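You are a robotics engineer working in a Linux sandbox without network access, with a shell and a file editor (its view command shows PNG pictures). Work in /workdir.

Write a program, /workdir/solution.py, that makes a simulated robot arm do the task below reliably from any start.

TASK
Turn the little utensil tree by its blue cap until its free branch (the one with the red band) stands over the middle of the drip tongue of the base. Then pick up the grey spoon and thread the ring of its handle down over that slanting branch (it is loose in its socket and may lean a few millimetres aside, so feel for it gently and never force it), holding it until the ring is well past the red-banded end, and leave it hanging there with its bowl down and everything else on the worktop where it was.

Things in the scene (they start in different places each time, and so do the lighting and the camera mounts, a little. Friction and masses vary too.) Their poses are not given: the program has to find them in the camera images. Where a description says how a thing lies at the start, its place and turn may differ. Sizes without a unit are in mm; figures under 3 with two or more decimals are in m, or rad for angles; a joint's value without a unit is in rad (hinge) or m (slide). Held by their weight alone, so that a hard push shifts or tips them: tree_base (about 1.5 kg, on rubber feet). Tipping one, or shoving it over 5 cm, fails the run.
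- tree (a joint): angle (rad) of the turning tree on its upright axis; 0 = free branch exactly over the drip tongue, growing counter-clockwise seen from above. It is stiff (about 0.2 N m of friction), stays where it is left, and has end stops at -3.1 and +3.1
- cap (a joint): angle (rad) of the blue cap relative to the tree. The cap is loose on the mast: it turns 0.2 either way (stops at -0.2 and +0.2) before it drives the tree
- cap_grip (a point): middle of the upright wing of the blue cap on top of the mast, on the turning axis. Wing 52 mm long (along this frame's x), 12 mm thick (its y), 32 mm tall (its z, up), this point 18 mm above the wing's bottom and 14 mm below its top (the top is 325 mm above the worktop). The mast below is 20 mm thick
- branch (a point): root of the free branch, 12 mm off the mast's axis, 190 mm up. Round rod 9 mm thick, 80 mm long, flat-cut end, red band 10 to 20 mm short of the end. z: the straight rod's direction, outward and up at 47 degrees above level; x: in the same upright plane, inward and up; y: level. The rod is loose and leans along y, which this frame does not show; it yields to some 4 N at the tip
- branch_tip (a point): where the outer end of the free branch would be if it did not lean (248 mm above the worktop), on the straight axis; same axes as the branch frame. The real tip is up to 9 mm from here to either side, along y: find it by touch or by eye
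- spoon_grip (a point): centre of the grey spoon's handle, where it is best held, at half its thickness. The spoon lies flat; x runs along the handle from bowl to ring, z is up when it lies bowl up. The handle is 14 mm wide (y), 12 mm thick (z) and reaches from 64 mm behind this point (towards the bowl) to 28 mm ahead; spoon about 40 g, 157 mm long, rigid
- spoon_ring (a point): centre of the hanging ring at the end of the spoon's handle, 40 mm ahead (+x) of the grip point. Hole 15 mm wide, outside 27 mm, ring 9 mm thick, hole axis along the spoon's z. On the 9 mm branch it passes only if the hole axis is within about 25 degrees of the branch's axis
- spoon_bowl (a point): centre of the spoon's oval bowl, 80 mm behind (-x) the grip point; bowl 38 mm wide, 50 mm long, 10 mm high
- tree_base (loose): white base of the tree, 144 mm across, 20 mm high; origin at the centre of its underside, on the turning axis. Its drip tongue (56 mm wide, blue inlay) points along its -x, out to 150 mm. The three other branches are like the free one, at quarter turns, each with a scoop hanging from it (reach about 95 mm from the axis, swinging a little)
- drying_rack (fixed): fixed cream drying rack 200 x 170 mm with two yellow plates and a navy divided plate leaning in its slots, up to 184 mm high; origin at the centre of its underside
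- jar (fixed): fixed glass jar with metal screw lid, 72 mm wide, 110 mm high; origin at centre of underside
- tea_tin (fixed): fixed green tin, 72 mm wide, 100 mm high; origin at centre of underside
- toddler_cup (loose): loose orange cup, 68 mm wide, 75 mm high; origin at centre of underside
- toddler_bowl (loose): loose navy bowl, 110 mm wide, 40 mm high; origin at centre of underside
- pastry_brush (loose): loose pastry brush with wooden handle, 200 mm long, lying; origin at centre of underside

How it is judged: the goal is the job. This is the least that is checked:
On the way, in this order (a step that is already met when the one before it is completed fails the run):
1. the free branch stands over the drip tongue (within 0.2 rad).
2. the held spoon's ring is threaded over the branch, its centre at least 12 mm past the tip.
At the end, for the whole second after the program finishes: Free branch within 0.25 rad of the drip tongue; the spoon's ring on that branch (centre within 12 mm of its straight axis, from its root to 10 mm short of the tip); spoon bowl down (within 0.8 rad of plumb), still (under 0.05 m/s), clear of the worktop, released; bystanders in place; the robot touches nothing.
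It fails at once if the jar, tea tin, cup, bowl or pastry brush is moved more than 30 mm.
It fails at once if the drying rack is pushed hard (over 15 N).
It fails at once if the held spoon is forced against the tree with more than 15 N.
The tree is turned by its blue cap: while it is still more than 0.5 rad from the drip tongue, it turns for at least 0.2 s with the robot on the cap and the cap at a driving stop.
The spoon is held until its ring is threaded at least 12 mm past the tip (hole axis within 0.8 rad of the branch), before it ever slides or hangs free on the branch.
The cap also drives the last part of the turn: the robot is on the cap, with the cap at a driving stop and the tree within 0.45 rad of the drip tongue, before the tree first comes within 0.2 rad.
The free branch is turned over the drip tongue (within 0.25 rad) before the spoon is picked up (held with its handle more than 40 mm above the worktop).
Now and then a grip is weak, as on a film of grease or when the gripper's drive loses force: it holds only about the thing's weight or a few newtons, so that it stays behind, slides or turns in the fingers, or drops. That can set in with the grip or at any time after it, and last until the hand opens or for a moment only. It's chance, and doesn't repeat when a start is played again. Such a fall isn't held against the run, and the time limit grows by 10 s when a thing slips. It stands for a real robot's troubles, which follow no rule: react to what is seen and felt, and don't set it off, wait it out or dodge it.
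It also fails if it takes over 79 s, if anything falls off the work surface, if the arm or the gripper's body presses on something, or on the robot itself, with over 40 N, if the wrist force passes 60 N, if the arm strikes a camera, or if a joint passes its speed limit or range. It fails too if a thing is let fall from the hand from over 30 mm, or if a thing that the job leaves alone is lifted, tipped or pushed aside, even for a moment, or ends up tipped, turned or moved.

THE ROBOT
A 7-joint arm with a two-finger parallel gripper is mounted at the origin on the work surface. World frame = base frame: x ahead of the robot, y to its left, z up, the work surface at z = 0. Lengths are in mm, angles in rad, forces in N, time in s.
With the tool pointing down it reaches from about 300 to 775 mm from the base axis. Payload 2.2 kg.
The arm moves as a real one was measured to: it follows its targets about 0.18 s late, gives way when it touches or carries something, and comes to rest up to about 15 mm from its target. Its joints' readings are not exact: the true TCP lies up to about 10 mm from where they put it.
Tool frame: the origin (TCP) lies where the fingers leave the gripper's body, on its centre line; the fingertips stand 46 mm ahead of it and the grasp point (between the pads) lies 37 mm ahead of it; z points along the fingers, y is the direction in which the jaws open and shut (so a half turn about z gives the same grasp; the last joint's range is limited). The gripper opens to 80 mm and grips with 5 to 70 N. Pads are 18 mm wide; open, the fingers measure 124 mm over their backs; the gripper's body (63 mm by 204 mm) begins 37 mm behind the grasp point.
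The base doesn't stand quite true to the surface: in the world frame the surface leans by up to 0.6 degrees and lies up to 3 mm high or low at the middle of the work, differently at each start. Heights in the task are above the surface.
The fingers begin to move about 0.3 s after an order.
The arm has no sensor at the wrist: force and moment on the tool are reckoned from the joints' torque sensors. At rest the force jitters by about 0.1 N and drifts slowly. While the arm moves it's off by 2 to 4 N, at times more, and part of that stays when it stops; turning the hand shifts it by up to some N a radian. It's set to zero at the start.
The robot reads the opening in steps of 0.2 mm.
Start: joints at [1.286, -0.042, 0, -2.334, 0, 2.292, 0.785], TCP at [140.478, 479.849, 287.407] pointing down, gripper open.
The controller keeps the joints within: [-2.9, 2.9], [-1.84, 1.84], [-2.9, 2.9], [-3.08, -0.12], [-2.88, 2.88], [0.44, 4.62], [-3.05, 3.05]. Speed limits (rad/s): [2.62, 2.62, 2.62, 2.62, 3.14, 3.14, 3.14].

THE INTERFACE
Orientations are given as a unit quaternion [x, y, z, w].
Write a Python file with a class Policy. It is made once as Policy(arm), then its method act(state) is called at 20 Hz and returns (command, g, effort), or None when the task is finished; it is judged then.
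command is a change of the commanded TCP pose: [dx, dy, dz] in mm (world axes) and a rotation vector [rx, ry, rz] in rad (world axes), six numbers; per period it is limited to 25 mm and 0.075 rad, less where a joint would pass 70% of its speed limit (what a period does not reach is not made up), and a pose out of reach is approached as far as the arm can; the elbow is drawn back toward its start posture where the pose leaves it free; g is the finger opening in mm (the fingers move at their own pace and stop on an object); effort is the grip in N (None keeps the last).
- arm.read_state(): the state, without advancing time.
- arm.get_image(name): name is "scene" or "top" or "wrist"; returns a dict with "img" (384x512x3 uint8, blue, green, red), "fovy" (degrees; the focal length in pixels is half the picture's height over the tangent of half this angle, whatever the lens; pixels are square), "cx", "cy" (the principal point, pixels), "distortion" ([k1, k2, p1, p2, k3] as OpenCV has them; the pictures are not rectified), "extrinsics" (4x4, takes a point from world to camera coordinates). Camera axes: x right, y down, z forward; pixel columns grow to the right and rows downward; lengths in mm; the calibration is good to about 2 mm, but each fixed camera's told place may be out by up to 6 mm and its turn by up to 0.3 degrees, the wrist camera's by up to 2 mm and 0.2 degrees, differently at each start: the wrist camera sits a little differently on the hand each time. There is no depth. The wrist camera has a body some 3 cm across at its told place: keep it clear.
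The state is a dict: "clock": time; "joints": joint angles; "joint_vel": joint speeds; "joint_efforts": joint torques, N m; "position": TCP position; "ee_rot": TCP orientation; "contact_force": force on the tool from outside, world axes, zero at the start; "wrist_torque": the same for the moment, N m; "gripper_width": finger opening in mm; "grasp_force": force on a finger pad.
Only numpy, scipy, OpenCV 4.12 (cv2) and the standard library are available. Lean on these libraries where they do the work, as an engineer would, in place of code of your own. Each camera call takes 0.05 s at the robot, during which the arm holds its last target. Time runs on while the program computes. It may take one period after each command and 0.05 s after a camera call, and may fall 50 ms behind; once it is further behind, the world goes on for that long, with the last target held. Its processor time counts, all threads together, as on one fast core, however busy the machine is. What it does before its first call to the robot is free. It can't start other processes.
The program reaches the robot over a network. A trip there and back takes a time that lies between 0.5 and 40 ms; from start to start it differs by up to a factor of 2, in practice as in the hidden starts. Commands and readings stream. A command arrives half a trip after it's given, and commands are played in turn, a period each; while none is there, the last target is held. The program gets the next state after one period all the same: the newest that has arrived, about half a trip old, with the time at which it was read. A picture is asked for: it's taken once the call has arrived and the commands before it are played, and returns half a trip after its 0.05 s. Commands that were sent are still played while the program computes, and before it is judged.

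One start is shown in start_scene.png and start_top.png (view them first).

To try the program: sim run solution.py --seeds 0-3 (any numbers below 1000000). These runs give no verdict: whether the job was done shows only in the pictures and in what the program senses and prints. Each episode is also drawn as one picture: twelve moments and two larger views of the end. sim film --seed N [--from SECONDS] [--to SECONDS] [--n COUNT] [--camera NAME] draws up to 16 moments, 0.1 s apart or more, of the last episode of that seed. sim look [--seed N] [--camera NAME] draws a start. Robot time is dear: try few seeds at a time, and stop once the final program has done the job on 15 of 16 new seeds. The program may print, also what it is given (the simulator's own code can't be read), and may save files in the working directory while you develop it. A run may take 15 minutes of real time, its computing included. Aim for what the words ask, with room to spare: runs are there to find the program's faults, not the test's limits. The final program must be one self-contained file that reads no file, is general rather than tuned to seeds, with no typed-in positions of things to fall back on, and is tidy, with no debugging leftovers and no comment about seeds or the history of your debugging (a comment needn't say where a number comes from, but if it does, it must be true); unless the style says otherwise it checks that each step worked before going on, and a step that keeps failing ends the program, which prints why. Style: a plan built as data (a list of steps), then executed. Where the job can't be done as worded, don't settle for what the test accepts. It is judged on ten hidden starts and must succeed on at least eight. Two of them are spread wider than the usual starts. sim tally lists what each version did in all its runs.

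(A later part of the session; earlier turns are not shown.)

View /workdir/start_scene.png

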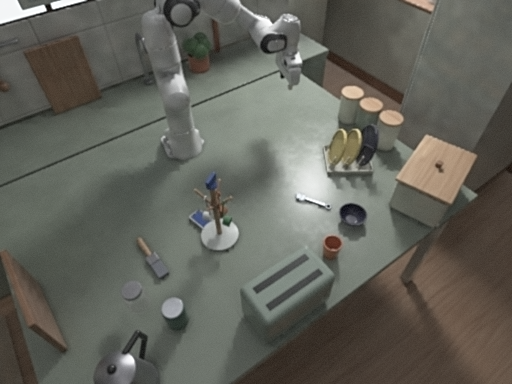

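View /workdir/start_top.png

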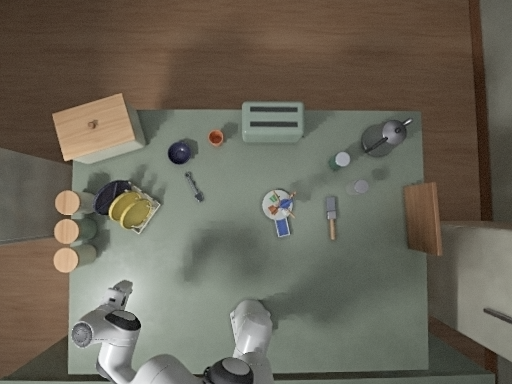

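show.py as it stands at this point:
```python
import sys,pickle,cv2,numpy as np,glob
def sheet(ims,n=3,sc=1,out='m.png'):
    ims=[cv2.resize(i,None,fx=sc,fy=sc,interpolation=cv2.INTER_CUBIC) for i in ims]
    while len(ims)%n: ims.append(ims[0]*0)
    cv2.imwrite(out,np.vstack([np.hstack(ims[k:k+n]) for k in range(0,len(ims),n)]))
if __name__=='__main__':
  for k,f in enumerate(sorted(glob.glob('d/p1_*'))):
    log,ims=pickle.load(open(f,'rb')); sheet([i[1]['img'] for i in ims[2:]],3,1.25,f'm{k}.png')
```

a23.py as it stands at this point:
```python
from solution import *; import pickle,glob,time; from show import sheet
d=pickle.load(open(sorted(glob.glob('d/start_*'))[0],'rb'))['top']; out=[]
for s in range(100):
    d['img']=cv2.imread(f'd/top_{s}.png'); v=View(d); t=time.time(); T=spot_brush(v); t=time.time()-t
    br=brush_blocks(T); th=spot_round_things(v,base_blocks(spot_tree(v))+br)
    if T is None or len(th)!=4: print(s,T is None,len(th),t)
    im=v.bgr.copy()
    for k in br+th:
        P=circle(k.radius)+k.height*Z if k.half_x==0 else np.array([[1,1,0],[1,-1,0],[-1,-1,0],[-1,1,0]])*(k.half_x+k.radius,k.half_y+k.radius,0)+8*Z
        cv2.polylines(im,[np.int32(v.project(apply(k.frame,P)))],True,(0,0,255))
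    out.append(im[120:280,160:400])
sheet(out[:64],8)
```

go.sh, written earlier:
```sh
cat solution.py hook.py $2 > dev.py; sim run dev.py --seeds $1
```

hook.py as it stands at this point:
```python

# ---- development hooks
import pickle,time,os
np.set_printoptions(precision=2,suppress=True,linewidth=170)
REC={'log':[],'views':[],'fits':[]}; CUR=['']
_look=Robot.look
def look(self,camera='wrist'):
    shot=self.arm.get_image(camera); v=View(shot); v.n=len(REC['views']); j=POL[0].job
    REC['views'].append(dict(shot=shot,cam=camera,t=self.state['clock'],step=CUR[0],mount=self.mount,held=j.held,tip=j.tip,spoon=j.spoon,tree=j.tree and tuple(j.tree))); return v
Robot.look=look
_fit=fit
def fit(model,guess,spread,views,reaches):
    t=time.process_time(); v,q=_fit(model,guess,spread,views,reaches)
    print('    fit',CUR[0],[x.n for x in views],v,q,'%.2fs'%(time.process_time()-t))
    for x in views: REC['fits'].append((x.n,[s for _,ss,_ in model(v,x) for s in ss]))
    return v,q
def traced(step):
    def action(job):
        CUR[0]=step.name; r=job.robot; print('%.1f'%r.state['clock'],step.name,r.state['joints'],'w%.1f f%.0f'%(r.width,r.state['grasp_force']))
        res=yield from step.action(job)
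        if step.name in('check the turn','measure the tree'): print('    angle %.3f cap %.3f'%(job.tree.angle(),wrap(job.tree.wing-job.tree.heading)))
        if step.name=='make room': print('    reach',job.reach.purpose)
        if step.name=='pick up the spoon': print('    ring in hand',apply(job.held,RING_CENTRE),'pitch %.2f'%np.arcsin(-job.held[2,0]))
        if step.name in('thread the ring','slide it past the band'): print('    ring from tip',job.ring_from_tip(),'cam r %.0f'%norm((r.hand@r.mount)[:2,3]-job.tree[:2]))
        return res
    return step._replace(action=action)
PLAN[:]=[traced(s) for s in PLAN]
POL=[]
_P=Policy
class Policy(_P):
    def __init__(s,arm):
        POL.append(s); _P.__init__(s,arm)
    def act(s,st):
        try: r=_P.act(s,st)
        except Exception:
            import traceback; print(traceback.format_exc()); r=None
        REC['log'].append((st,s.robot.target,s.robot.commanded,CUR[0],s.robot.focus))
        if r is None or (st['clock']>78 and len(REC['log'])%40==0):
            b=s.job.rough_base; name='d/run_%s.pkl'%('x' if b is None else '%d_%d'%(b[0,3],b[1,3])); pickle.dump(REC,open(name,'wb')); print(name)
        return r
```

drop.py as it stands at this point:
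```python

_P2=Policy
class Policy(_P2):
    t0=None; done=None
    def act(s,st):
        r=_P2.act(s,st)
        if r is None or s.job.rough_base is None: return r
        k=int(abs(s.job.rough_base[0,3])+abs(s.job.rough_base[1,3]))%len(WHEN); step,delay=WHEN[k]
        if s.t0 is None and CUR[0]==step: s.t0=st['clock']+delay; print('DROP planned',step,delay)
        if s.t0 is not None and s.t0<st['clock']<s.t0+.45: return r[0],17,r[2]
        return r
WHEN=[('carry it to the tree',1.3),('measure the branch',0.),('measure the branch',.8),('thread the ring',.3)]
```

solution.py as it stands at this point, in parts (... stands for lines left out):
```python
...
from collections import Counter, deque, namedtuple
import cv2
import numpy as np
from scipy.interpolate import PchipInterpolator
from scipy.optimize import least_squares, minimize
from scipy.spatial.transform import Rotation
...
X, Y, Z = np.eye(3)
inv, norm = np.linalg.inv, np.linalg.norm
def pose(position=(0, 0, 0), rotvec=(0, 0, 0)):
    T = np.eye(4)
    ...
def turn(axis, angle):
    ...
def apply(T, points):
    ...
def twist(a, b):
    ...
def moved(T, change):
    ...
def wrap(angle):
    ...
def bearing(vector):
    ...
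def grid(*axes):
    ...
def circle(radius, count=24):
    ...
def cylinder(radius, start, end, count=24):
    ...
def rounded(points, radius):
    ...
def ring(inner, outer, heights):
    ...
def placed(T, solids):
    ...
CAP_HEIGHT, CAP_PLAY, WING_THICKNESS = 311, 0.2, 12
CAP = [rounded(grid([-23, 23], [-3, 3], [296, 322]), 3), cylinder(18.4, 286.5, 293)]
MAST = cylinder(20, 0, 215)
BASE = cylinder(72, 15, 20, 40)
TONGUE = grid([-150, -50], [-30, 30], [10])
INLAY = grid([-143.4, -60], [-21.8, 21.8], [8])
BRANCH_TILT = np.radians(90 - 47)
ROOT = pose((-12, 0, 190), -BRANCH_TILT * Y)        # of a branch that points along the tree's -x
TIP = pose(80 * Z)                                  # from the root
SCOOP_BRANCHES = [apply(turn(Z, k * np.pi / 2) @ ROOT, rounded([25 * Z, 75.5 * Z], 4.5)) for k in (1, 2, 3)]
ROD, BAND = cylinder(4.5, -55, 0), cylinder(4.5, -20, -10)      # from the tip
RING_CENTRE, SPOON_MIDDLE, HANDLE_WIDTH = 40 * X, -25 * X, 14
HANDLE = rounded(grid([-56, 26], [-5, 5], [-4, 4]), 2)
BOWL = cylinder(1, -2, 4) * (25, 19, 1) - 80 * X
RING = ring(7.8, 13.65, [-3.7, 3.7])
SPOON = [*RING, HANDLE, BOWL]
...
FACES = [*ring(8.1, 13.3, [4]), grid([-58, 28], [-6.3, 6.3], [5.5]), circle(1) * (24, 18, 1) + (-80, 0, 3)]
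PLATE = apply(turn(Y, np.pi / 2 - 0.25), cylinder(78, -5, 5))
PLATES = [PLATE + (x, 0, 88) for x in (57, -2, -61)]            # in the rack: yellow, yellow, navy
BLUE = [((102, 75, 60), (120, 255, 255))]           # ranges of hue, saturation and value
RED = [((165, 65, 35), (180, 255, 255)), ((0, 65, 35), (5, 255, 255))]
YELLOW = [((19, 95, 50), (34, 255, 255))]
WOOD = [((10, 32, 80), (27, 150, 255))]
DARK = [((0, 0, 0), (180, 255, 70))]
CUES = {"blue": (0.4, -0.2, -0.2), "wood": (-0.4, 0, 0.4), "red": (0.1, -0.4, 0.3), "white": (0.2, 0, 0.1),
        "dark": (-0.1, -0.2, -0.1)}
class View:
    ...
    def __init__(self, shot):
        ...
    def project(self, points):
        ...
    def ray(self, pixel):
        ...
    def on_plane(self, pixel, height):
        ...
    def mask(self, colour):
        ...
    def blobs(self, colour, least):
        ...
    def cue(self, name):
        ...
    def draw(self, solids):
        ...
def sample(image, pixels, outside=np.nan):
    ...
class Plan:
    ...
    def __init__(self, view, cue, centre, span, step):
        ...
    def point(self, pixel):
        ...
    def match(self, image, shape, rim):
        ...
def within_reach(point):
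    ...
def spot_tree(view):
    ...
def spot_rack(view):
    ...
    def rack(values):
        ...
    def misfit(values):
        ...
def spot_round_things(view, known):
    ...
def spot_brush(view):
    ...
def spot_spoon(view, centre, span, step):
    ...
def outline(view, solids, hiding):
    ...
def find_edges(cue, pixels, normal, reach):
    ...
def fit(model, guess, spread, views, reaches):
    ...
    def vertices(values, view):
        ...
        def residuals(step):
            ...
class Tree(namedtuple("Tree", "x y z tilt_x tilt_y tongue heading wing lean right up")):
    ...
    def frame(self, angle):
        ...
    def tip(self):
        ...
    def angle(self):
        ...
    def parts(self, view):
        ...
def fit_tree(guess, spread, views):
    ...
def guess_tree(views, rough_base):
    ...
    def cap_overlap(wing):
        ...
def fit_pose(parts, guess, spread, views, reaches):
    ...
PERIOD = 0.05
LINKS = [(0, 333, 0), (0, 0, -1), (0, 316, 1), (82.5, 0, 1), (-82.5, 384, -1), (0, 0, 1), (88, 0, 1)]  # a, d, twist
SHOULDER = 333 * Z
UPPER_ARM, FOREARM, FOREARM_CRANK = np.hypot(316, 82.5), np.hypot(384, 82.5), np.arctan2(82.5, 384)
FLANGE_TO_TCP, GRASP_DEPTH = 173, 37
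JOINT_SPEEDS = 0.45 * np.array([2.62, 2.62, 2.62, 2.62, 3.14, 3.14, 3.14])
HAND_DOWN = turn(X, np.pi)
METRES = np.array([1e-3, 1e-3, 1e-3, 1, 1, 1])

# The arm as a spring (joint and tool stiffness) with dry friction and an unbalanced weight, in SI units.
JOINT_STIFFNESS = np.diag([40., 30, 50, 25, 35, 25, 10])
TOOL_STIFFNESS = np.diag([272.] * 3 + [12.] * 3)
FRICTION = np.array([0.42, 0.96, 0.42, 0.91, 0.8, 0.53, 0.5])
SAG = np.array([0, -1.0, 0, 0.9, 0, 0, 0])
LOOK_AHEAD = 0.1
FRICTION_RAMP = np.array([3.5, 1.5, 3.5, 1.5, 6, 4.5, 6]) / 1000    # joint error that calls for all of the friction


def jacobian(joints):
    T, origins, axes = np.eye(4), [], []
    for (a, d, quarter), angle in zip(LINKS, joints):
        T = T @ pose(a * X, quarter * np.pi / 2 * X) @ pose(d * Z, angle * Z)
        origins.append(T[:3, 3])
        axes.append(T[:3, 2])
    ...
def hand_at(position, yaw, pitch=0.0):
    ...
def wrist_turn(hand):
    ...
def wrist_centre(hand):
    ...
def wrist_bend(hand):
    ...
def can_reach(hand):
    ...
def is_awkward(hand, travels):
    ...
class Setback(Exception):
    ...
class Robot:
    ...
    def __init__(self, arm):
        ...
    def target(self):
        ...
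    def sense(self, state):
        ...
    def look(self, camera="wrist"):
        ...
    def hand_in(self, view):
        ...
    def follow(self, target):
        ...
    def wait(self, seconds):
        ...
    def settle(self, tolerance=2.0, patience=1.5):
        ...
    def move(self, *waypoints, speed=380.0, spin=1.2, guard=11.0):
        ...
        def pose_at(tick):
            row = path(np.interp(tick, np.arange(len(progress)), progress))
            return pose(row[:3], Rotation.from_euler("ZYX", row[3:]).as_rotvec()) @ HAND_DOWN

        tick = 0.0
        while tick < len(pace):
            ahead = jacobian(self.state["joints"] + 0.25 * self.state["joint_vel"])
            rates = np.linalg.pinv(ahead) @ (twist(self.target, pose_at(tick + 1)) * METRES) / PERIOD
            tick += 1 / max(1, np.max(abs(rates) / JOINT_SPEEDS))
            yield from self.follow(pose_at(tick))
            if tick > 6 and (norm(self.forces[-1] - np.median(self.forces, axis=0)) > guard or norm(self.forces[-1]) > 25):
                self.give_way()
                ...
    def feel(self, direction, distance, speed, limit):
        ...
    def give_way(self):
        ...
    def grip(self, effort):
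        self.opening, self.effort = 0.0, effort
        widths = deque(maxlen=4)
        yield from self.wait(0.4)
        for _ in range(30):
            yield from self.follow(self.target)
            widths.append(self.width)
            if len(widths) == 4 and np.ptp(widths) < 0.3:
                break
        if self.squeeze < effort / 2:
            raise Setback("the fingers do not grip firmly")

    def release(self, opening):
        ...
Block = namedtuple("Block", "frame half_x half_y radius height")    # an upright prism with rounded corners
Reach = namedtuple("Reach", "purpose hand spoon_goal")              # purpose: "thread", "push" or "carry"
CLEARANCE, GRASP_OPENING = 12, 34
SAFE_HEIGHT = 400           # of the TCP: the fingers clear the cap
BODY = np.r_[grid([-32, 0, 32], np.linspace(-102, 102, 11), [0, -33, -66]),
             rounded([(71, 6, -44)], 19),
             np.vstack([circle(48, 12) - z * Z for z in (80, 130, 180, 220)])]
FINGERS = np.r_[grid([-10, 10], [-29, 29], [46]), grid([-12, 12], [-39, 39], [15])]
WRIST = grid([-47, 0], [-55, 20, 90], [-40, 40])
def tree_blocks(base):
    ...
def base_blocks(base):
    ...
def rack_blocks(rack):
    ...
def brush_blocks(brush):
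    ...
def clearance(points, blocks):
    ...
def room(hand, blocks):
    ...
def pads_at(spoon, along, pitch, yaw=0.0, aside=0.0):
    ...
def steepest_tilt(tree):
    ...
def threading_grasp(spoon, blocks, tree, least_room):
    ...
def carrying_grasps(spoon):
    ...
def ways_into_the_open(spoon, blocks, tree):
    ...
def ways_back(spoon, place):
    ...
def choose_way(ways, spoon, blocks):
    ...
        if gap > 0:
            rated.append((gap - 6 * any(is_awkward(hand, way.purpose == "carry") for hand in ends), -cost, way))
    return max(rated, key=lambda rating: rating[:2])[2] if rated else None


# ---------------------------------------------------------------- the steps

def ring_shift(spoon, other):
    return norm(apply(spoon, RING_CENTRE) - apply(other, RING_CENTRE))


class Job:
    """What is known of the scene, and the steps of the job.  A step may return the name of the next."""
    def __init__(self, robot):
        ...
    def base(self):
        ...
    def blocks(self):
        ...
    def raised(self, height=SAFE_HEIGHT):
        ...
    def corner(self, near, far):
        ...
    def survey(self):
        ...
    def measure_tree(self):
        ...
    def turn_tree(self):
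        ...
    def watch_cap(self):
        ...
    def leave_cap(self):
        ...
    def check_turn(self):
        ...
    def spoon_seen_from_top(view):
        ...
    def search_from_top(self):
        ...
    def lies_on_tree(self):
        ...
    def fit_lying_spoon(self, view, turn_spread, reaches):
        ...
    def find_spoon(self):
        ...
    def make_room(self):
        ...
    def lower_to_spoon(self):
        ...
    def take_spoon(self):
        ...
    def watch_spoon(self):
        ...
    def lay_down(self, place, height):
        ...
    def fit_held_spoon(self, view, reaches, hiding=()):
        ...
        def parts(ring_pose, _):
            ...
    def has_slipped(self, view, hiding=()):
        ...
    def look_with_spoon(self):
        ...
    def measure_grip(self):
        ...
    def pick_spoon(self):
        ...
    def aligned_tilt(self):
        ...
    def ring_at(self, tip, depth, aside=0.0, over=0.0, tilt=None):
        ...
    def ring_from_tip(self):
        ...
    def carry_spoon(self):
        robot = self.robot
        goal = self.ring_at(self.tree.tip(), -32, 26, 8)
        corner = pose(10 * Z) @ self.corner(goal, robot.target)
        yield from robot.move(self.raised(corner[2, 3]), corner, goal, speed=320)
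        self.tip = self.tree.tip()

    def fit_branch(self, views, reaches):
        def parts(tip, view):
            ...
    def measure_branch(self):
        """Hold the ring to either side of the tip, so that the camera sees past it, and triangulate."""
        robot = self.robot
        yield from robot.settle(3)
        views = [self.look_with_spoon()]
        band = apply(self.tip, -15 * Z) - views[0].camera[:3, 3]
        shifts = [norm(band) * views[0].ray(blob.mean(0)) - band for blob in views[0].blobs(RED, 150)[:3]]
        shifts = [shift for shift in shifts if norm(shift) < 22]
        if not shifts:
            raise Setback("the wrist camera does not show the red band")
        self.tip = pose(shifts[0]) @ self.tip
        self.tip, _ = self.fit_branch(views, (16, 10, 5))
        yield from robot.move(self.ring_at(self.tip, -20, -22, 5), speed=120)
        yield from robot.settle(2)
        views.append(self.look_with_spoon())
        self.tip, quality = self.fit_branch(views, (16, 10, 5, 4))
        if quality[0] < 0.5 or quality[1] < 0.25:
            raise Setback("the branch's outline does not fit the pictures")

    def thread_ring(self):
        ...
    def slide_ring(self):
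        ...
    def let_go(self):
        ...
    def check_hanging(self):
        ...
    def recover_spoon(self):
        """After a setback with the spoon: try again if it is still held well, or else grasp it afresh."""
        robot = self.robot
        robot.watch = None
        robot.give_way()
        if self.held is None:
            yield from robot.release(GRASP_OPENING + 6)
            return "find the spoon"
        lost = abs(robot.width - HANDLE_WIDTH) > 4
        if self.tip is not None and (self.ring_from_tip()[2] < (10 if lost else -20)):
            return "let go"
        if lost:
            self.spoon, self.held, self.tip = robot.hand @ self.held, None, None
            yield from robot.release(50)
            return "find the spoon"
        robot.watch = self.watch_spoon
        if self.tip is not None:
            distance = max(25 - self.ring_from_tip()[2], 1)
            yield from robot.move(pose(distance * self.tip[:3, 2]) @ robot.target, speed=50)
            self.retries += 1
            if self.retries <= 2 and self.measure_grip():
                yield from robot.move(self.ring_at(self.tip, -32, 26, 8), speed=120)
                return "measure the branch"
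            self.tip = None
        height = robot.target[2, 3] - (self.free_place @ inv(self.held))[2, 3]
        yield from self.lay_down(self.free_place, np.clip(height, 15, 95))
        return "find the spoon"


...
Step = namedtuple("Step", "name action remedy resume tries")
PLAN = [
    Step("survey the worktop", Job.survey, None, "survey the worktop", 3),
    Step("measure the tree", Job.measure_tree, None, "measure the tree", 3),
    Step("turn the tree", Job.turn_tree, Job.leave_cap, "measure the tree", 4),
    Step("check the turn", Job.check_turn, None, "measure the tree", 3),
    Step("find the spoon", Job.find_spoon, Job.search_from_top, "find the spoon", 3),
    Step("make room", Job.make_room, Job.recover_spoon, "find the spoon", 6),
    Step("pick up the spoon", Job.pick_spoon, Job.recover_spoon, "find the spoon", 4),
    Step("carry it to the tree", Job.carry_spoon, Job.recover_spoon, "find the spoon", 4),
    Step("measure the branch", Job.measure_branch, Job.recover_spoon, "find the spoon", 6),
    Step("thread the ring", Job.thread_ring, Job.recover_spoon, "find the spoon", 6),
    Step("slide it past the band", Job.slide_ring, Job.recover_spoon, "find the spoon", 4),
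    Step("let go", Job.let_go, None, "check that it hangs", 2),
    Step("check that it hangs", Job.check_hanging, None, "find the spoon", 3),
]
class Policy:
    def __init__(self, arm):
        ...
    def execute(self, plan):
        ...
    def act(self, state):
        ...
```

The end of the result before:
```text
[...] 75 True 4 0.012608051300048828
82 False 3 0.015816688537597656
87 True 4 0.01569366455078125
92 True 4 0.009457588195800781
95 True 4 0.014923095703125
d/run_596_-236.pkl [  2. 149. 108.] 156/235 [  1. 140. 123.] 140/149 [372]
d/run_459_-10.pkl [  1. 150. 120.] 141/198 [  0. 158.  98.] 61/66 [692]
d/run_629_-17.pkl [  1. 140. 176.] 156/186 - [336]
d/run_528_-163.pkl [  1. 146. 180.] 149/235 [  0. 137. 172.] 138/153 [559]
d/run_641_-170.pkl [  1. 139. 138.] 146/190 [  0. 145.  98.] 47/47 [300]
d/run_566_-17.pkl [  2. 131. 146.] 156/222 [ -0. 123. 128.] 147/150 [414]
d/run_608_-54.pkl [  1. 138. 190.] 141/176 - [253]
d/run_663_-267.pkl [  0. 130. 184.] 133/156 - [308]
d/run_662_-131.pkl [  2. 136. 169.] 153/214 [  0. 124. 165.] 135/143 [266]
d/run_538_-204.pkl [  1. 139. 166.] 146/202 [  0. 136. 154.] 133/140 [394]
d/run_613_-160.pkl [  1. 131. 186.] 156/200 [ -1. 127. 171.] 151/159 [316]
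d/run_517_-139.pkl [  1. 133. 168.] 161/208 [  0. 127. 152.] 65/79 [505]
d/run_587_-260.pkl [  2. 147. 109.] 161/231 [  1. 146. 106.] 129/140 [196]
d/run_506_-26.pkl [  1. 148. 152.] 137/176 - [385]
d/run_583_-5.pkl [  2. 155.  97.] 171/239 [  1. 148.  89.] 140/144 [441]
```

```bash
cd /workdir && cat > a25.py <<'E'
import solution as S; from solution import *; import pickle,glob,os; from show import sheet
out=[]
for f in sorted(glob.glob('d/run_*'),key=os.path.getmtime):
    V=[x for x in pickle.load(open(f,'rb'))['views'] if x['step']=='measure the branch' and x['tip'] is not None]
    if not V: continue
    v=View(V[0]['shot']); c=v.project(apply(V[0]['tip'],-15*Z))[0].astype(int); im=v.bgr.copy(); m=im.copy(); m[v.mask(RED)>0]=(255,255,0)
    cv2.circle(m,tuple(map(int,c)),3,(0,255,255),-1)
    P=lambda a:cv2.resize(cv2.getRectSubPix(a,(130,130),tuple(map(float,c))),None,fx=1.6,fy=1.6)
    out.append(np.hstack([P(im),P(m)]))
sheet(out,4)
d=pickle.load(open(sorted(glob.glob('d/start_*'))[0],'rb'))['top']
Vs=[View(dict(d,img=cv2.imread(f'd/top_{s}.png'))) for s in range(100)]
for h,s in [(22,45),(22,35),(24,38),(27,45),(25,42),(27,55),(30,50),(25,50)]:
    S.WOOD=[((10,s,80),(h,150,255))]; print(h,s,[i for i,v in enumerate(Vs) if spot_brush(v) is None])
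E
python3 a25.py
```

View /workdir/m.png

```text
22 45 [15, 35, 48, 58, 77, 97]
22 35 [58]
24 38 []
27 45 []
25 42 []
27 55 [5, 12, 13, 14, 15, 17, 18, 20, 21, 22, 23, 25, 26, 28, 31, 35, 36, 37, 48, 49, 51, 52, 53, 54, 55, 57, 58, 59, 60, 62, 63, 66, 68, 69, 70, 71, 73, 74, 75, 77, 78, 79, 81, 82, 83, 85, 86, 89, 90, 92, 93, 96, 97, 98]
30 50 [5, 13, 17, 20, 23, 35, 48, 54, 57, 58, 69, 70, 71, 77, 81, 82, 83, 85, 86, 90, 97]
25 50 [5, 13, 17, 20, 23, 35, 48, 54, 57, 58, 69, 70, 71, 77, 81, 82, 83, 85, 86, 90, 93, 97]
```

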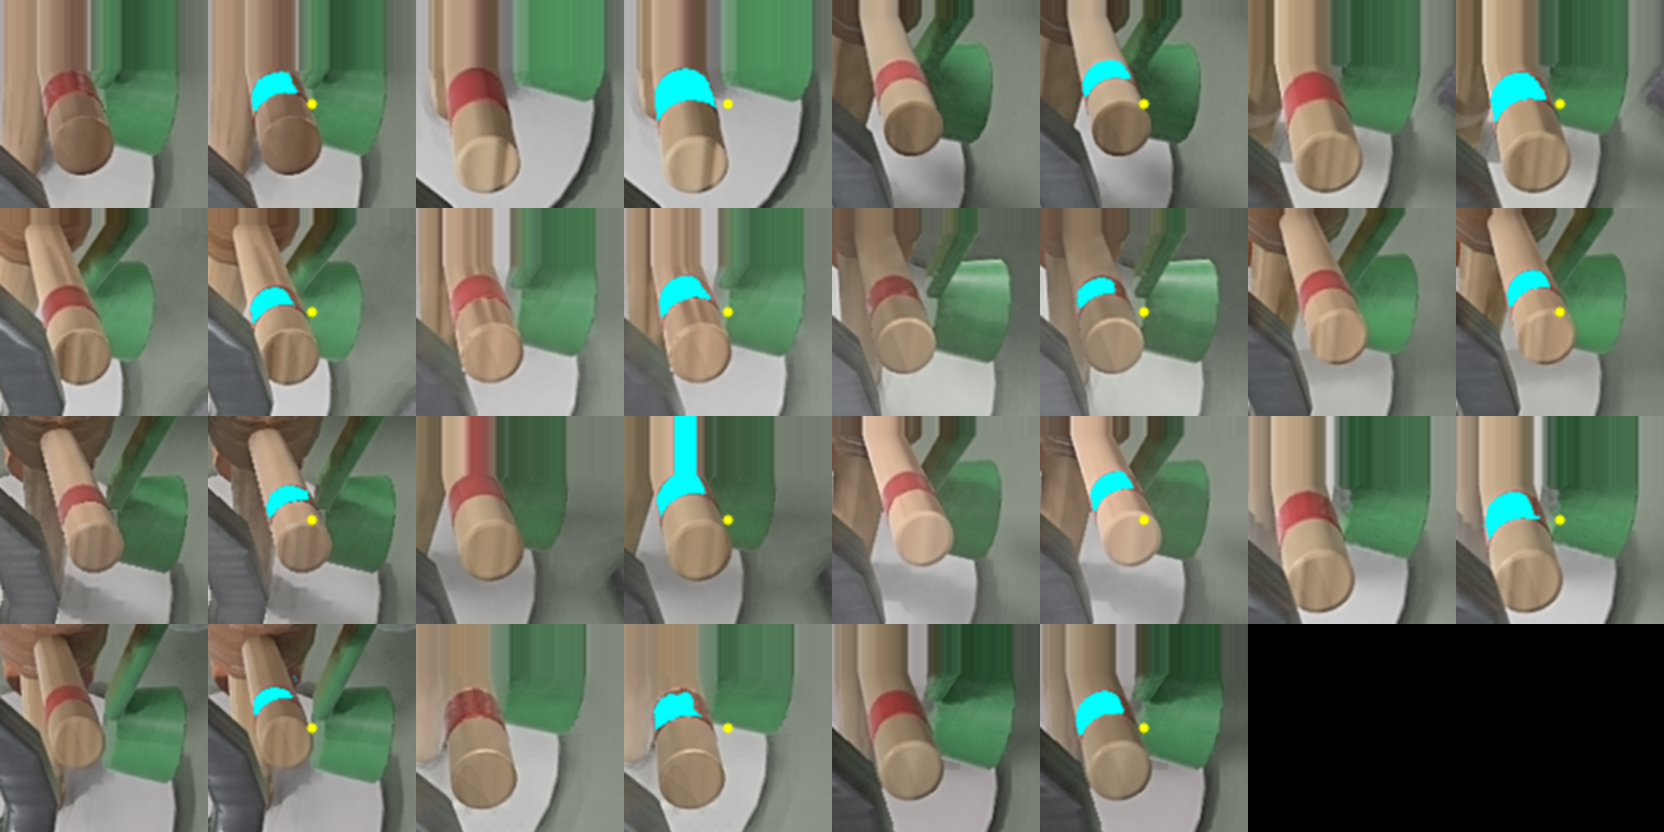

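```bash
cd /workdir && sed -i 's/^WOOD = .*/WOOD = [((10, 41, 80), (25, 150, 255))]/' solution.py && cat > a26.py <<'E'
from solution import *; import pickle,glob,os
np.set_printoptions(precision=0,suppress=True,linewidth=170)
for f in sorted(glob.glob('d/run_*'),key=os.path.getmtime):
    A=pickle.load(open(f,'rb'))['views']; V=[x for x in A if x['step']=='measure the branch' and x['tip'] is not None][-2:]
    T=[x for x in A if x['step']=='thread the ring']
    if not T: continue
    tip=T[-1]['tip']; j=Job.__new__(Job); j.held=V[0]['held']; j.tree=Tree(*V[0]['tree'])
    row=[View(x['shot']).project(apply(tip,[[4.5,0,-20],[0,0,0]]))[:,1] for x in V]
    v=View(V[0]['shot']); alt=[]
    for d,o in ((-32,8),(-32,18),(-32,24),(-20,5),(-20,14),(-20,18)):
        v.camera=j.ring_at(tip,d,26,o)@V[0]['mount']; alt.append(v.project(apply(tip,[4.5,0,-20]))[0,1])
    cap=apply(j.tree.frame(j.tree.wing),np.vstack(CAP)); c=(j.ring_at(j.tree.tip(),-20,-22,16)@V[0]['mount'])[:3,3]
    print(f[6:-4].ljust(9),'pitch %.2f'%np.arcsin(-j.held[2,0]),apply(j.held,RING_CENTRE),V[0]['mount'][:3,3],*row,np.array(alt),'cam-cap',norm(cap-c,axis=1).min().round())
E
python3 a26.py
```

```text
596_-236  pitch 0.44 [59.  1. 24.] [ 71.   6. -44.] [ 6. 53.] [21. 76.] [34. 66. 84. 41. 72. 86.] cam-cap 64.0
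459_-10   pitch 0.51 [59. -1. 15.] [ 71.   6. -44.] [ 5. 66.] [20. 90.] [ 5. 40. 59. 17. 51. 65.] cam-cap 57.0
629_-17   pitch 0.36 [61. -0. 23.] [ 71.   6. -44.] [32. 75.] [ 52. 102.] [43. 76. 94. 47. 79. 93.] cam-cap 66.0
528_-163  pitch 0.49 [63.  0. 11.] [ 71.   6. -44.] [ 7. 63.] [ 8. 72.] [ 6. 43. 63. 13. 50. 65.] cam-cap 59.0
641_-170  pitch 0.36 [63.  0. 23.] [ 71.   6. -44.] [42. 88.] [38. 89.] [37. 70. 88. 40. 73. 87.] cam-cap 67.0
566_-17   pitch 0.44 [63. -0. 18.] [ 71.   6. -44.] [11. 61.] [23. 80.] [17. 51. 71. 22. 57. 71.] cam-cap 67.0
608_-54   pitch 0.37 [62. -1. 21.] [ 71.   6. -44.] [26. 70.] [42. 93.] [35. 68. 87. 39. 72. 86.] cam-cap 71.0
662_-131  pitch 0.29 [59.  1. 28.] [ 71.   6. -44.] [ 64. 103.] [ 70. 115.] [ 63.  94. 111.  66.  96. 109.] cam-cap 77.0
538_-204  pitch 0.45 [63. -1. 16.] [ 71.   6. -44.] [ 3. 52.] [24. 84.] [12. 48. 67. 18. 53. 68.] cam-cap 59.0
613_-160  pitch 0.37 [62.  1. 24.] [ 71.   6. -44.] [28. 71.] [46. 97.] [37. 70. 88. 41. 73. 87.] cam-cap 69.0
517_-139  pitch 0.49 [64. -0. 11.] [ 71.   6. -44.] [ 7. 65.] [ 7. 71.] [ 2. 39. 60.  9. 47. 62.] cam-cap 62.0
587_-260  pitch 0.28 [61. -1. 30.] [ 71.   6. -44.] [44. 79.] [ 61. 102.] [ 56.  87. 104.  57.  88. 101.] cam-cap 80.0
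506_-26   pitch 0.51 [60. -1. 15.] [ 71.   6. -44.] [12. 70.] [23. 88.] [13. 49. 68. 22. 58. 72.] cam-cap 55.0
583_-5    pitch 0.44 [63.  0. 16.] [ 71.   6. -44.] [14. 65.] [19. 77.] [16. 51. 71. 22. 57. 71.] cam-cap 67.0
```

```bash
cd /workdir && python3 - <<'E'
s=open('solution.py').read()
def rep(a,b,n=1):
    global s
    assert s.count(a)==n,a
    s=s.replace(a,b)
rep('-32, 26, 8)','*LEFT_OF_TIP)',2); rep('-20, -22, 5)','*RIGHT_OF_TIP)')
rep('''def ring_shift(''','''LEFT_OF_TIP, RIGHT_OF_TIP = (-32, 26, 18), (-20, -22, 13)    # where the ring waits, as Job.ring_at takes it


def ring_shift(''')
rep('blobs(RED, 150)[:3]','blobs(RED, 60)[:3]')
rep('''        yield from self.wait(0.4)
        for _ in range(30):''','''        yield from self.wait(0.4)
        for _ in range(30):''')
rep('''            if tick > 6 and (norm(self.forces[-1] - np.median(self.forces, axis=0)) > guard or norm(self.forces[-1]) > 25):
''','''            jolt = norm(self.forces[-1] - np.median(self.forces, axis=0))
            if tick > 6 and (jolt > guard or norm(self.forces[-1]) > 25):
''')
rep('''LOOK_AHEAD = 0.1
FRICTION_RAMP = np.array([3.5, 1.5, 3.5, 1.5, 6, 4.5, 6]) / 1000    # joint error that calls for all of the friction
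''','''FRICTION_RAMP = np.array([3.5, 1.5, 3.5, 1.5, 6, 4.5, 6]) / 1000    # joint error that calls for all of the friction
LOOK_AHEAD = 0.1            # s: the hand is steered by where it is about to be
''')
open('solution.py','w').write(s)
E
awk 'length>120{print FILENAME": "FNR": "length}' solution.py; python3 -m pyflakes solution.py 2>&1 | head; python3 a23.py
cat > drop.py <<'E'

_P2=Policy
class Policy(_P2):
    t0=None
    def act(s,st):
        r=_P2.act(s,st)
        if r is None or s.job.rough_base is None: return r
        k=int(abs(s.job.rough_base[0,3])+abs(s.job.rough_base[1,3]))%len(WHEN); step,delay=WHEN[k]
        if s.t0 is None and CUR[0]==step: s.t0=st['clock']+delay; print('DROP planned',step,delay)
        if s.t0 is not None and s.t0<st['clock']<s.t0+.45: return r[0],17,r[2]
        return r
WHEN=[('measure the branch',0.),('thread the ring',.3)]
E
sh go.sh 3,58,77 drop.py 2>&1 | grep -v '^    fit'
```

```text
solution.py: 269: 122
24 False 3 0.01791691780090332
27 False 3 0.015991926193237305
45 False 3 0.016806840896606445
58 False 3 0.01505899429321289
82 False 3 0.015089035034179688
seed 3: ran (67.02 s, 1.19 s of it while the program computed)
  peaks (forces smoothed over 0.04 s; joint_speed as a share of its limit): {'wrist_N': 11.06, 'joint_speed': 0.47}
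  printed:
    0.1 survey the worktop [ 1.29 -0.04  0.   -2.33 -0.    2.29  0.79] w80.6 f0
    0.1 measure the tree [ 1.29 -0.04  0.   -2.33 -0.    2.29  0.79] w80.6 f0
        fit measure the tree [1, 2] [ 663.54 -271.81  312.23   -0.02   -0.01   -0.05    1.17    1.14   -0.01    0.06   -0.31] [0.99 0.88 0.83 0.93 0.8 ] 0.08s
        angle 1.217 cap -0.022
    7.1 turn the tree [-0.38  0.55 -0.01 -1.18  0.01  1.73 -1.09] w79.9 f0
    12.9 check the turn [-0.29  0.55 -0.13 -1.34  0.06  1.9   0.63] w32.5 f0
        fit check the turn [3] [ 663.88 -272.13  312.15   -0.02   -0.01   -0.05   -0.05   -0.25   -0.01    0.06   -0.31] [0.87 0.87 0.67 1.   0.81] 0.04s
        angle -0.003 cap -0.198
    14.0 find the spoon [-0.32  0.54 -0.09 -1.23  0.04  1.79  0.64] w79.9 f0
        fit find the spoon [4] [ 1.45 -0.9  -1.2  -0.   -0.   -0.05] [1.] 0.01s
    16.6 make room [ 0.15 -0.    0.23 -2.   -0.    2.1   0.79] w79.9 f0
        reach thread
    16.6 pick up the spoon [ 0.15 -0.    0.23 -2.   -0.    2.1   0.79] w79.9 f0
        fit pick up the spoon [5] [-6.35  0.06 -2.61  0.   -0.01  0.01] [0.87] 0.03s
        fit pick up the spoon [6] [-0.09 -0.42  1.68 -0.    0.02 -0.  ] [0.74 0.87] 0.04s
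        ring in hand [60.81  0.35 23.51] pitch 0.34
    22.9 carry it to the tree [ 0.25  0.63  0.09 -1.83  0.09  2.13  1.1 ] w13.5 f45
    25.6 measure the branch [-0.21  0.1  -0.2  -2.31  0.41  2.77  0.08] w13.5 f45
    DROP planned measure the branch 0.0
        fit measure the branch [7] [ 1.09 -0.15 -0.28  0.    0.03 -0.01] [0.3  0.16] 0.02s
    26.1 s, measure the branch: the spoon has slipped in the fingers
        fit measure the branch [8] [-1.61 -1.3  -6.76  0.03 -0.09  0.07] [0.36 0.17] 0.04s
    26.6 s, measure the branch: the fingers do not hold the spoon
    27.4 find the spoon [-0.31  0.1  -0.09 -2.31  0.4   2.79  0.08] w46.0 f0
        fit find the spoon [9] [-0.02 -3.11  6.95  0.    0.03 -0.02] [0.84] 0.01s
    29.0 make room [-0.39 -0.02 -0.05 -2.03  0.    2.11  0.78] w79.9 f0
        fit make room [10] [-2.81  4.8  12.05 -0.   -0.02 -0.  ] [0.68] 0.02s
        reach carry
    42.2 find the spoon [ 0.68  0.63 -0.24 -2.2  -0.1   2.94 -1.33] w29.3 f1
        fit find the spoon [11] [-1.1   0.77 -0.65 -0.   -0.   -0.01] [1.] 0.01s
    46.1 make room [ 0.52  0.02 -0.14 -1.98 -0.    2.1   0.78] w79.9 f0
        reach thread
    46.1 pick up the spoon [ 0.52  0.02 -0.14 -1.98 -0.    2.1   0.78] w79.9 f0
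        fit pick up the spoon [12] [-6.21 -1.54 -2.45  0.   -0.    0.01] [0.92] 0.02s
        fit pick up the spoon [13] [-0.56 -0.13  1.14  0.01  0.01  0.01] [0.77 0.82] 0.03s
        ring in hand [61.21  0.19 23.67] pitch 0.34
    52.8 carry it to the tree [ 0.23  0.61  0.09 -1.88  0.23  2.21  1.35] w13.5 f45
    55.5 measure the branch [-0.24  0.09 -0.17 -2.32  0.39  2.78  0.11] w13.5 f45
        fit measure the branch [14] [ 0.38  0.02  0.44 -0.01 -0.01 -0.01] [0.91 0.69] 0.02s
        fit measure the branch [14] [-2.59 -1.43  2.17  0.   -0.    0.  ] [0.88 0.68] 0.01s
        fit measure the branch [15] [ 0.45  0.06  0.57 -0.   -0.01 -0.01] [0.9  0.65] 0.02s
        fit measure the branch [14, 15] [-0.28 -0.09 -0.4  -0.    0.    0.  ] [0.68 0.59] 0.02s
    57.4 thread the ring [-0.42  0.18 -0.06 -2.23  0.45  2.77 -0.02] w13.5 f45
        fit thread the ring [16] [ 0.36  0.08  0.42 -0.01 -0.02 -0.  ] [0.93 0.64] 0.02s
        fit thread the ring [17] [ 0.41  0.51  0.95  0.   -0.    0.  ] [0.66] 0.01s
        fit thread the ring [17] [ 0.42  0.06  0.46  0.   -0.02 -0.01] [0.92 0.61] 0.02s
        ring from tip [ -0.85  -0.29 -16.4 ] cam r 73
    60.9 slide it past the band [-0.52  0.26  0.09 -2.23  0.41  2.87  0.04] w13.5 f45
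        ring from tip [ -0.17  -0.09 -37.88] cam r 57
    62.8 let go [-0.54  0.33  0.13 -2.18  0.37  2.89  0.08] w13.5 f45
    64.7 check that it hangs [-0.63  0.17  0.18 -2.28  0.37  2.84  0.07] w49.9 f0
        fit check that it hangs [18] [-2.54 -0.48 -1.04  0.02  0.02  0.  ] [0.85] 0.02s
        fit check that it hangs [19] [-3.16 -0.38 -1.27  0.02  0.02  0.  ] [0.84] 0.02s
        fit check that it hangs [20] [-2.97 -0.41 -1.11  0.02  0.02  0.  ] [0.85] 0.02s
    The spoon hangs on the free branch.
    d/run_663_-267.pkl
seed 58: ran (78.29 s, 1.52 s of it while the program computed)
  peaks (forces smoothed over 0.04 s; joint_speed as a share of its limit): {'wrist_N': 9.52, 'joint_speed': 0.46}
  printed:
    0.1 survey the worktop [ 1.29 -0.04  0.   -2.33  0.    2.29  0.79] w80.6 f0
    0.1 measure the tree [ 1.29 -0.04  0.   -2.33  0.    2.29  0.79] w80.6 f0
        fit measure the tree [1, 2] [657.1   -0.21 309.69  -0.01  -0.01  -0.33   1.86   1.73  -0.04  -0.6    0.51] [0.96 0.88 0.76 0.93 0.82] 0.09s
        angle 2.194 cap -0.132
    6.0 turn the tree [ 0.07  0.32 -0.07 -1.54  0.03  1.85 -0.43] w79.9 f0
    13.0 check the turn [ 0.12  0.35 -0.14 -1.65  0.04  2.    1.3 ] w32.5 f0
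        fit check the turn [3] [657.34  -0.36 309.49  -0.01  -0.01  -0.33  -0.33  -0.53  -0.04  -0.6    0.51] [0.87 0.87 0.64 1.   0.85] 0.04s
        angle 0.002 cap -0.200
    14.1 find the spoon [ 0.09  0.32 -0.1  -1.56  0.03  1.88  1.31] w79.9 f0
        fit find the spoon [4] [ 1.22  1.23 -1.22  0.   -0.    0.03] [1.] 0.01s
    15.8 make room [ 0.24  0.02  0.1  -1.98 -0.01  2.1   0.79] w79.9 f0
        reach thread
    15.8 pick up the spoon [ 0.24  0.02  0.1  -1.98 -0.01  2.1   0.79] w79.9 f0
        fit pick up the spoon [5] [-6.01  2.34 -2.68  0.    0.    0.01] [0.91] 0.03s
        fit pick up the spoon [6] [0.35 0.63 1.48 0.   0.01 0.  ] [0.91 0.83] 0.03s
        ring in hand [61.77 -0.69 24.61] pitch 0.34
    22.0 carry it to the tree [ 0.28  0.65  0.05 -1.77  0.02  2.08  0.92] w13.5 f45
    24.2 measure the branch [ 0.3   0.03 -0.16 -2.37 -0.52  2.68  1.72] w13.5 f45
        fit measure the branch [7] [-0.02 -0.1   0.08  0.01 -0.01 -0.01] [0.95 0.37] 0.02s
        fit measure the branch [7] [-2.72 -0.98  2.84  0.01 -0.   -0.  ] [0.91 0.64] 0.01s
        fit measure the branch [8] [ 0.08 -0.01  0.31 -0.    0.   -0.01] [0.85 0.36] 0.02s
        fit measure the branch [7, 8] [ 0.56  0.25  1.14 -0.    0.01 -0.  ] [0.8 0.6] 0.02s
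    25.7 thread the ring [ 0.19 -0.01 -0.15 -2.46 -0.54  2.78  1.66] w13.5 f45
    DROP planned thread the ring 0.3
    26.9 s, thread the ring: the fingers do not hold the spoon
    27.7 find the spoon [ 0.17  0.03 -0.08 -2.44 -0.57  2.78  1.73] w46.0 f0
        fit find the spoon [9] [ 0.29 -1.49 -5.    0.    0.01 -0.05] [0.65] 0.01s
    29.4 make room [ 0.22 -0.17 -0.1  -2.2  -0.02  2.13  0.81] w79.9 f0
        fit make room [10] [-1.86 -1.88  7.64  0.   -0.02 -0.02] [0.34] 0.03s
        reach carry
    41.9 find the spoon [ 0.48  0.65 -0.12 -2.07  0.17  2.71  0.83] w29.3 f0
        fit find the spoon [11] [-0.39  0.05 -4.17 -0.    0.   -0.02] [0.98] 0.01s
    43.8 make room [ 0.46  0.02 -0.12 -1.97  0.    2.09  0.79] w79.9 f0
        fit make room [12] [ 3.71 -2.82 -0.07  0.   -0.    0.01] [0.8] 0.03s
        reach carry
    57.1 find the spoon [ 0.5   0.64 -0.14 -2.08  0.19  2.71  0.82] w29.3 f0
        fit find the spoon [13] [-0.48  0.59 -2.81  0.   -0.    0.03] [0.97] 0.01s
    59.0 make room [ 0.47  0.02 -0.13 -1.97  0.    2.09  0.79] w79.9 f0
        reach thread
    59.0 pick up the spoon [ 0.47  0.02 -0.13 -1.97  0.    2.09  0.79] w79.9 f0
        fit pick up the spoon [14] [-6.35  2.27 -1.15  0.   -0.    0.01] [0.85] 0.03s
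        fit pick up the spoon [15] [0.71 0.63 2.   0.01 0.02 0.01] [0.9  0.82] 0.03s
        ring in hand [62.48 -0.56 23.65] pitch 0.34
    65.3 carry it to the tree [ 0.33  0.65 -0.   -1.78  0.06  2.09  0.89] w13.5 f45
    67.5 measure the branch [ 0.31  0.03 -0.18 -2.37 -0.54  2.69  1.74] w13.5 f45
        fit measure the branch [16] [-0.02 -0.09  0.14  0.01 -0.02 -0.01] [0.93 0.38] 0.02s
        fit measure the branch [16] [-2.94 -0.81  2.73  0.01  0.    0.  ] [0.9 0.7] 0.01s
        fit measure the branch [17] [ 0.09  0.26  0.46  0.   -0.01 -0.01] [0.9  0.33] 0.03s
        fit measure the branch [16, 17] [ 0.77  0.38  1.63 -0.    0.01 -0.  ] [0.66 0.51] 0.02s
    68.9 thread the ring [ 0.2  -0.   -0.16 -2.46 -0.56  2.78  1.68] w14.0 f6
        fit thread the ring [18] [-0.06  0.26  0.11  0.01 -0.03 -0.  ] [0.93 0.39] 0.02s
        fit thread the ring [19] [-0.91  0.07  1.04 -0.   -0.    0.  ] [0.71] 0.01s
        fit thread the ring [19] [ 0.03  0.29  0.07  0.02 -0.02 -0.  ] [0.84 0.39] 0.02s
        ring from tip [  0.33   0.51 -16.31] cam r 76
    72.2 slide it past the band [ 0.17  0.13 -0.11 -2.39 -0.61  2.83  1.76] w14.0 f6
        ring from tip [ -0.05  -0.23 -38.11] cam r 61
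    74.1 let go [ 0.18  0.19 -0.14 -2.35 -0.62  2.86  1.76] w14.0 f6
    75.9 check that it hangs [ 0.22  0.03 -0.13 -2.43 -0.6   2.78  1.76] w49.9 f0
        fit check that it hangs [20] [-2.08  2.22 -1.65 -0.01  0.02 -0.03] [0.73] 0.02s
        fit check that it hangs [21] [-2.05  2.26 -1.72 -0.01  0.02 -0.03] [0.72] 0.02s
        fit check that it hangs [22] [-1.66  2.23 -1.51 -0.    0.02 -0.04] [0.71] 0.02s
    The spoon hangs on the free branch.
    d/run_656_5.pkl
seed 77: ran (62.87 s, 1.5 s of it while the program computed)
  peaks (forces smoothed over 0.04 s; joint_speed as a share of its limit): {'wrist_N': 12.57, 'joint_speed': 0.47}
  printed:
    0.1 survey the worktop [ 1.29 -0.04  0.   -2.33  0.    2.29  0.79] w80.6 f0
    0.1 measure the tree [ 1.29 -0.04  0.   -2.33 -0.    2.29  0.79] w80.6 f0
        fit measure the tree [1, 2] [ 525.93 -136.09  310.52   -0.02   -0.     -0.24    1.27    1.23    0.06   -0.71   -0.73] [0.97 0.84 0.59 1.   0.83] 0.09s
        angle 1.509 cap -0.043
    5.7 turn the tree [ 0.05 -0.06 -0.28 -2.03 -0.02  1.98 -0.75] w79.9 f0
    11.4 check the turn [-0.2   0.   -0.05 -2.12 -0.02  2.12  1.  ] w32.5 f0
        fit check the turn [3] [ 526.14 -135.71  310.23   -0.02   -0.     -0.24   -0.24   -0.45    0.07   -0.71   -0.73] [0.85 0.86 0.89 1.   0.79] 0.04s
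        angle -0.005 cap -0.211
    12.2 find the spoon [-0.2  -0.05 -0.04 -2.03 -0.02  2.    1.  ] w79.5 f0
        fit find the spoon [4] [ 0.03  2.02 -3.32  0.   -0.    0.06] [1.] 0.01s
    13.8 make room [ 0.03 -0.15  0.14 -2.17  0.02  2.12  0.77] w79.9 f0
        reach thread
    13.8 pick up the spoon [ 0.03 -0.15  0.14 -2.17  0.02  2.12  0.77] w79.9 f0
        fit pick up the spoon [5] [-5.61  2.88 -1.03 -0.    0.    0.01] [0.98] 0.02s
        fit pick up the spoon [6] [ 0.02  0.82  1.34 -0.   -0.01  0.  ] [0.86 0.78] 0.04s
        ring in hand [63.11 -0.84 12.12] pitch 0.50
    20.0 carry it to the tree [ 0.11  0.59  0.04 -1.9   0.01  2.    0.86] w13.5 f45
    22.5 measure the branch [-0.01 -0.41 -0.24 -2.8  -0.11  2.65  0.84] w13.5 f45
    DROP planned measure the branch 0.0
        fit measure the branch [7] [-0.01  0.02  0.02 -0.    0.01  0.  ] [0.89 0.38] 0.02s
        fit measure the branch [7] [-1.88 -1.12  3.26  0.   -0.    0.  ] [0.77 0.56] 0.01s
    23.4 s, measure the branch: the fingers do not hold the spoon
    24.2 find the spoon [-0.09 -0.37 -0.23 -2.79 -0.04  2.69  0.71] w46.0 f0
        fit find the spoon [8] [-2.04 -3.61 -2.04  0.    0.01 -0.05] [0.66] 0.01s
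    25.5 make room [-0.22 -0.59 -0.07 -2.57 -0.04  2.09  0.81] w79.9 f0
    25.5 s, make room: there is no room for the hand beside the spoon
    25.9 find the spoon [-0.23 -0.58 -0.06 -2.57 -0.04  2.08  0.82] w79.9 f0
        fit find the spoon [9] [ 1.61 -1.09  4.29  0.    0.02  0.01] [0.68] 0.01s
    26.6 make room [-0.2  -0.58 -0.02 -2.57 -0.02  2.08  0.8 ] w79.9 f0
        fit make room [10] [-2.5   3.44 13.43 -0.   -0.    0.  ] [0.61] 0.02s
        reach carry
    38.8 find the spoon [ 0.12  0.52  0.04 -2.33 -0.07  2.85 -2.22] w29.3 f0
        fit find the spoon [11] [ 1.32 -1.19 -3.37  0.   -0.   -0.06] [1.] 0.01s
    43.2 make room [ 0.03 -0.15  0.13 -2.18  0.03  2.13  0.75] w79.9 f0
        reach thread
    43.2 pick up the spoon [ 0.03 -0.15  0.13 -2.18  0.03  2.13  0.75] w79.9 f0
        fit pick up the spoon [12] [-5.58  2.94 -1.02 -0.    0.    0.  ] [0.96] 0.03s
        fit pick up the spoon [13] [ 0.22  0.94  1.39 -0.01 -0.    0.  ] [0.84 0.74] 0.04s
        ring in hand [63.85 -0.97 11.87] pitch 0.50
    49.6 carry it to the tree [ 0.11  0.57  0.04 -1.93  0.01  2.01  0.85] w13.5 f45
    52.1 measure the branch [-0.01 -0.41 -0.25 -2.81 -0.1   2.66  0.84] w13.5 f45
        fit measure the branch [14] [-0.04  0.02 -0.02  0.    0.    0.  ] [0.88 0.42] 0.02s
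        fit measure the branch [14] [-1.83 -1.51  3.24  0.01  0.    0.  ] [0.83 0.55] 0.01s
        fit measure the branch [15] [-0.05  0.02  0.   -0.    0.   -0.  ] [0.85 0.47] 0.02s
        fit measure the branch [14, 15] [-0.51 -0.17 -0.84 -0.    0.   -0.  ] [0.72 0.4 ] 0.02s
    53.5 thread the ring [-0.07 -0.34 -0.29 -2.79 -0.02  2.7   0.64] w13.5 f45
        fit thread the ring [16] [-0.06  0.03 -0.06 -0.    0.01  0.  ] [0.86 0.5 ] 0.02s
        fit thread the ring [17] [-0.01  0.04  1.83 -0.   -0.   -0.  ] [0.73] 0.01s
        fit thread the ring [17] [-0.01  0.03  0.01 -0.    0.01 -0.  ] [0.81 0.42] 0.02s
        ring from tip [ -0.36   0.25 -17.28] cam r 64
    56.6 slide it past the band [-0.12 -0.19 -0.15 -2.77  0.12  2.83  0.6 ] w13.5 f45
        ring from tip [ -0.81   0.06 -38.24] cam r 52
    58.6 let go [-0.11 -0.1  -0.13 -2.75  0.25  2.95  0.5 ] w13.5 f45
    60.5 check that it hangs [-0.21 -0.32 -0.07 -2.81  0.14  2.74  0.58] w49.9 f0
        fit check that it hangs [18] [-1.1  -5.78  1.88  0.02 -0.02  0.05] [0.9] 0.02s
        fit check that it hangs [19] [-0.94 -5.79  1.88  0.02 -0.02  0.05] [0.91] 0.02s
        fit check that it hangs [20] [-0.92 -5.81  1.94  0.02 -0.02  0.05] [0.9] 0.02s
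    The spoon hangs on the free branch.
    d/run_524_-126.pkl
seed 3 drawn, picture: /workdir/pics/film_26_3.png
seed 58 drawn, picture: /workdir/pics/film_26_58.png
seed 77 drawn, picture: /workdir/pics/film_26_77.png
3 run
```

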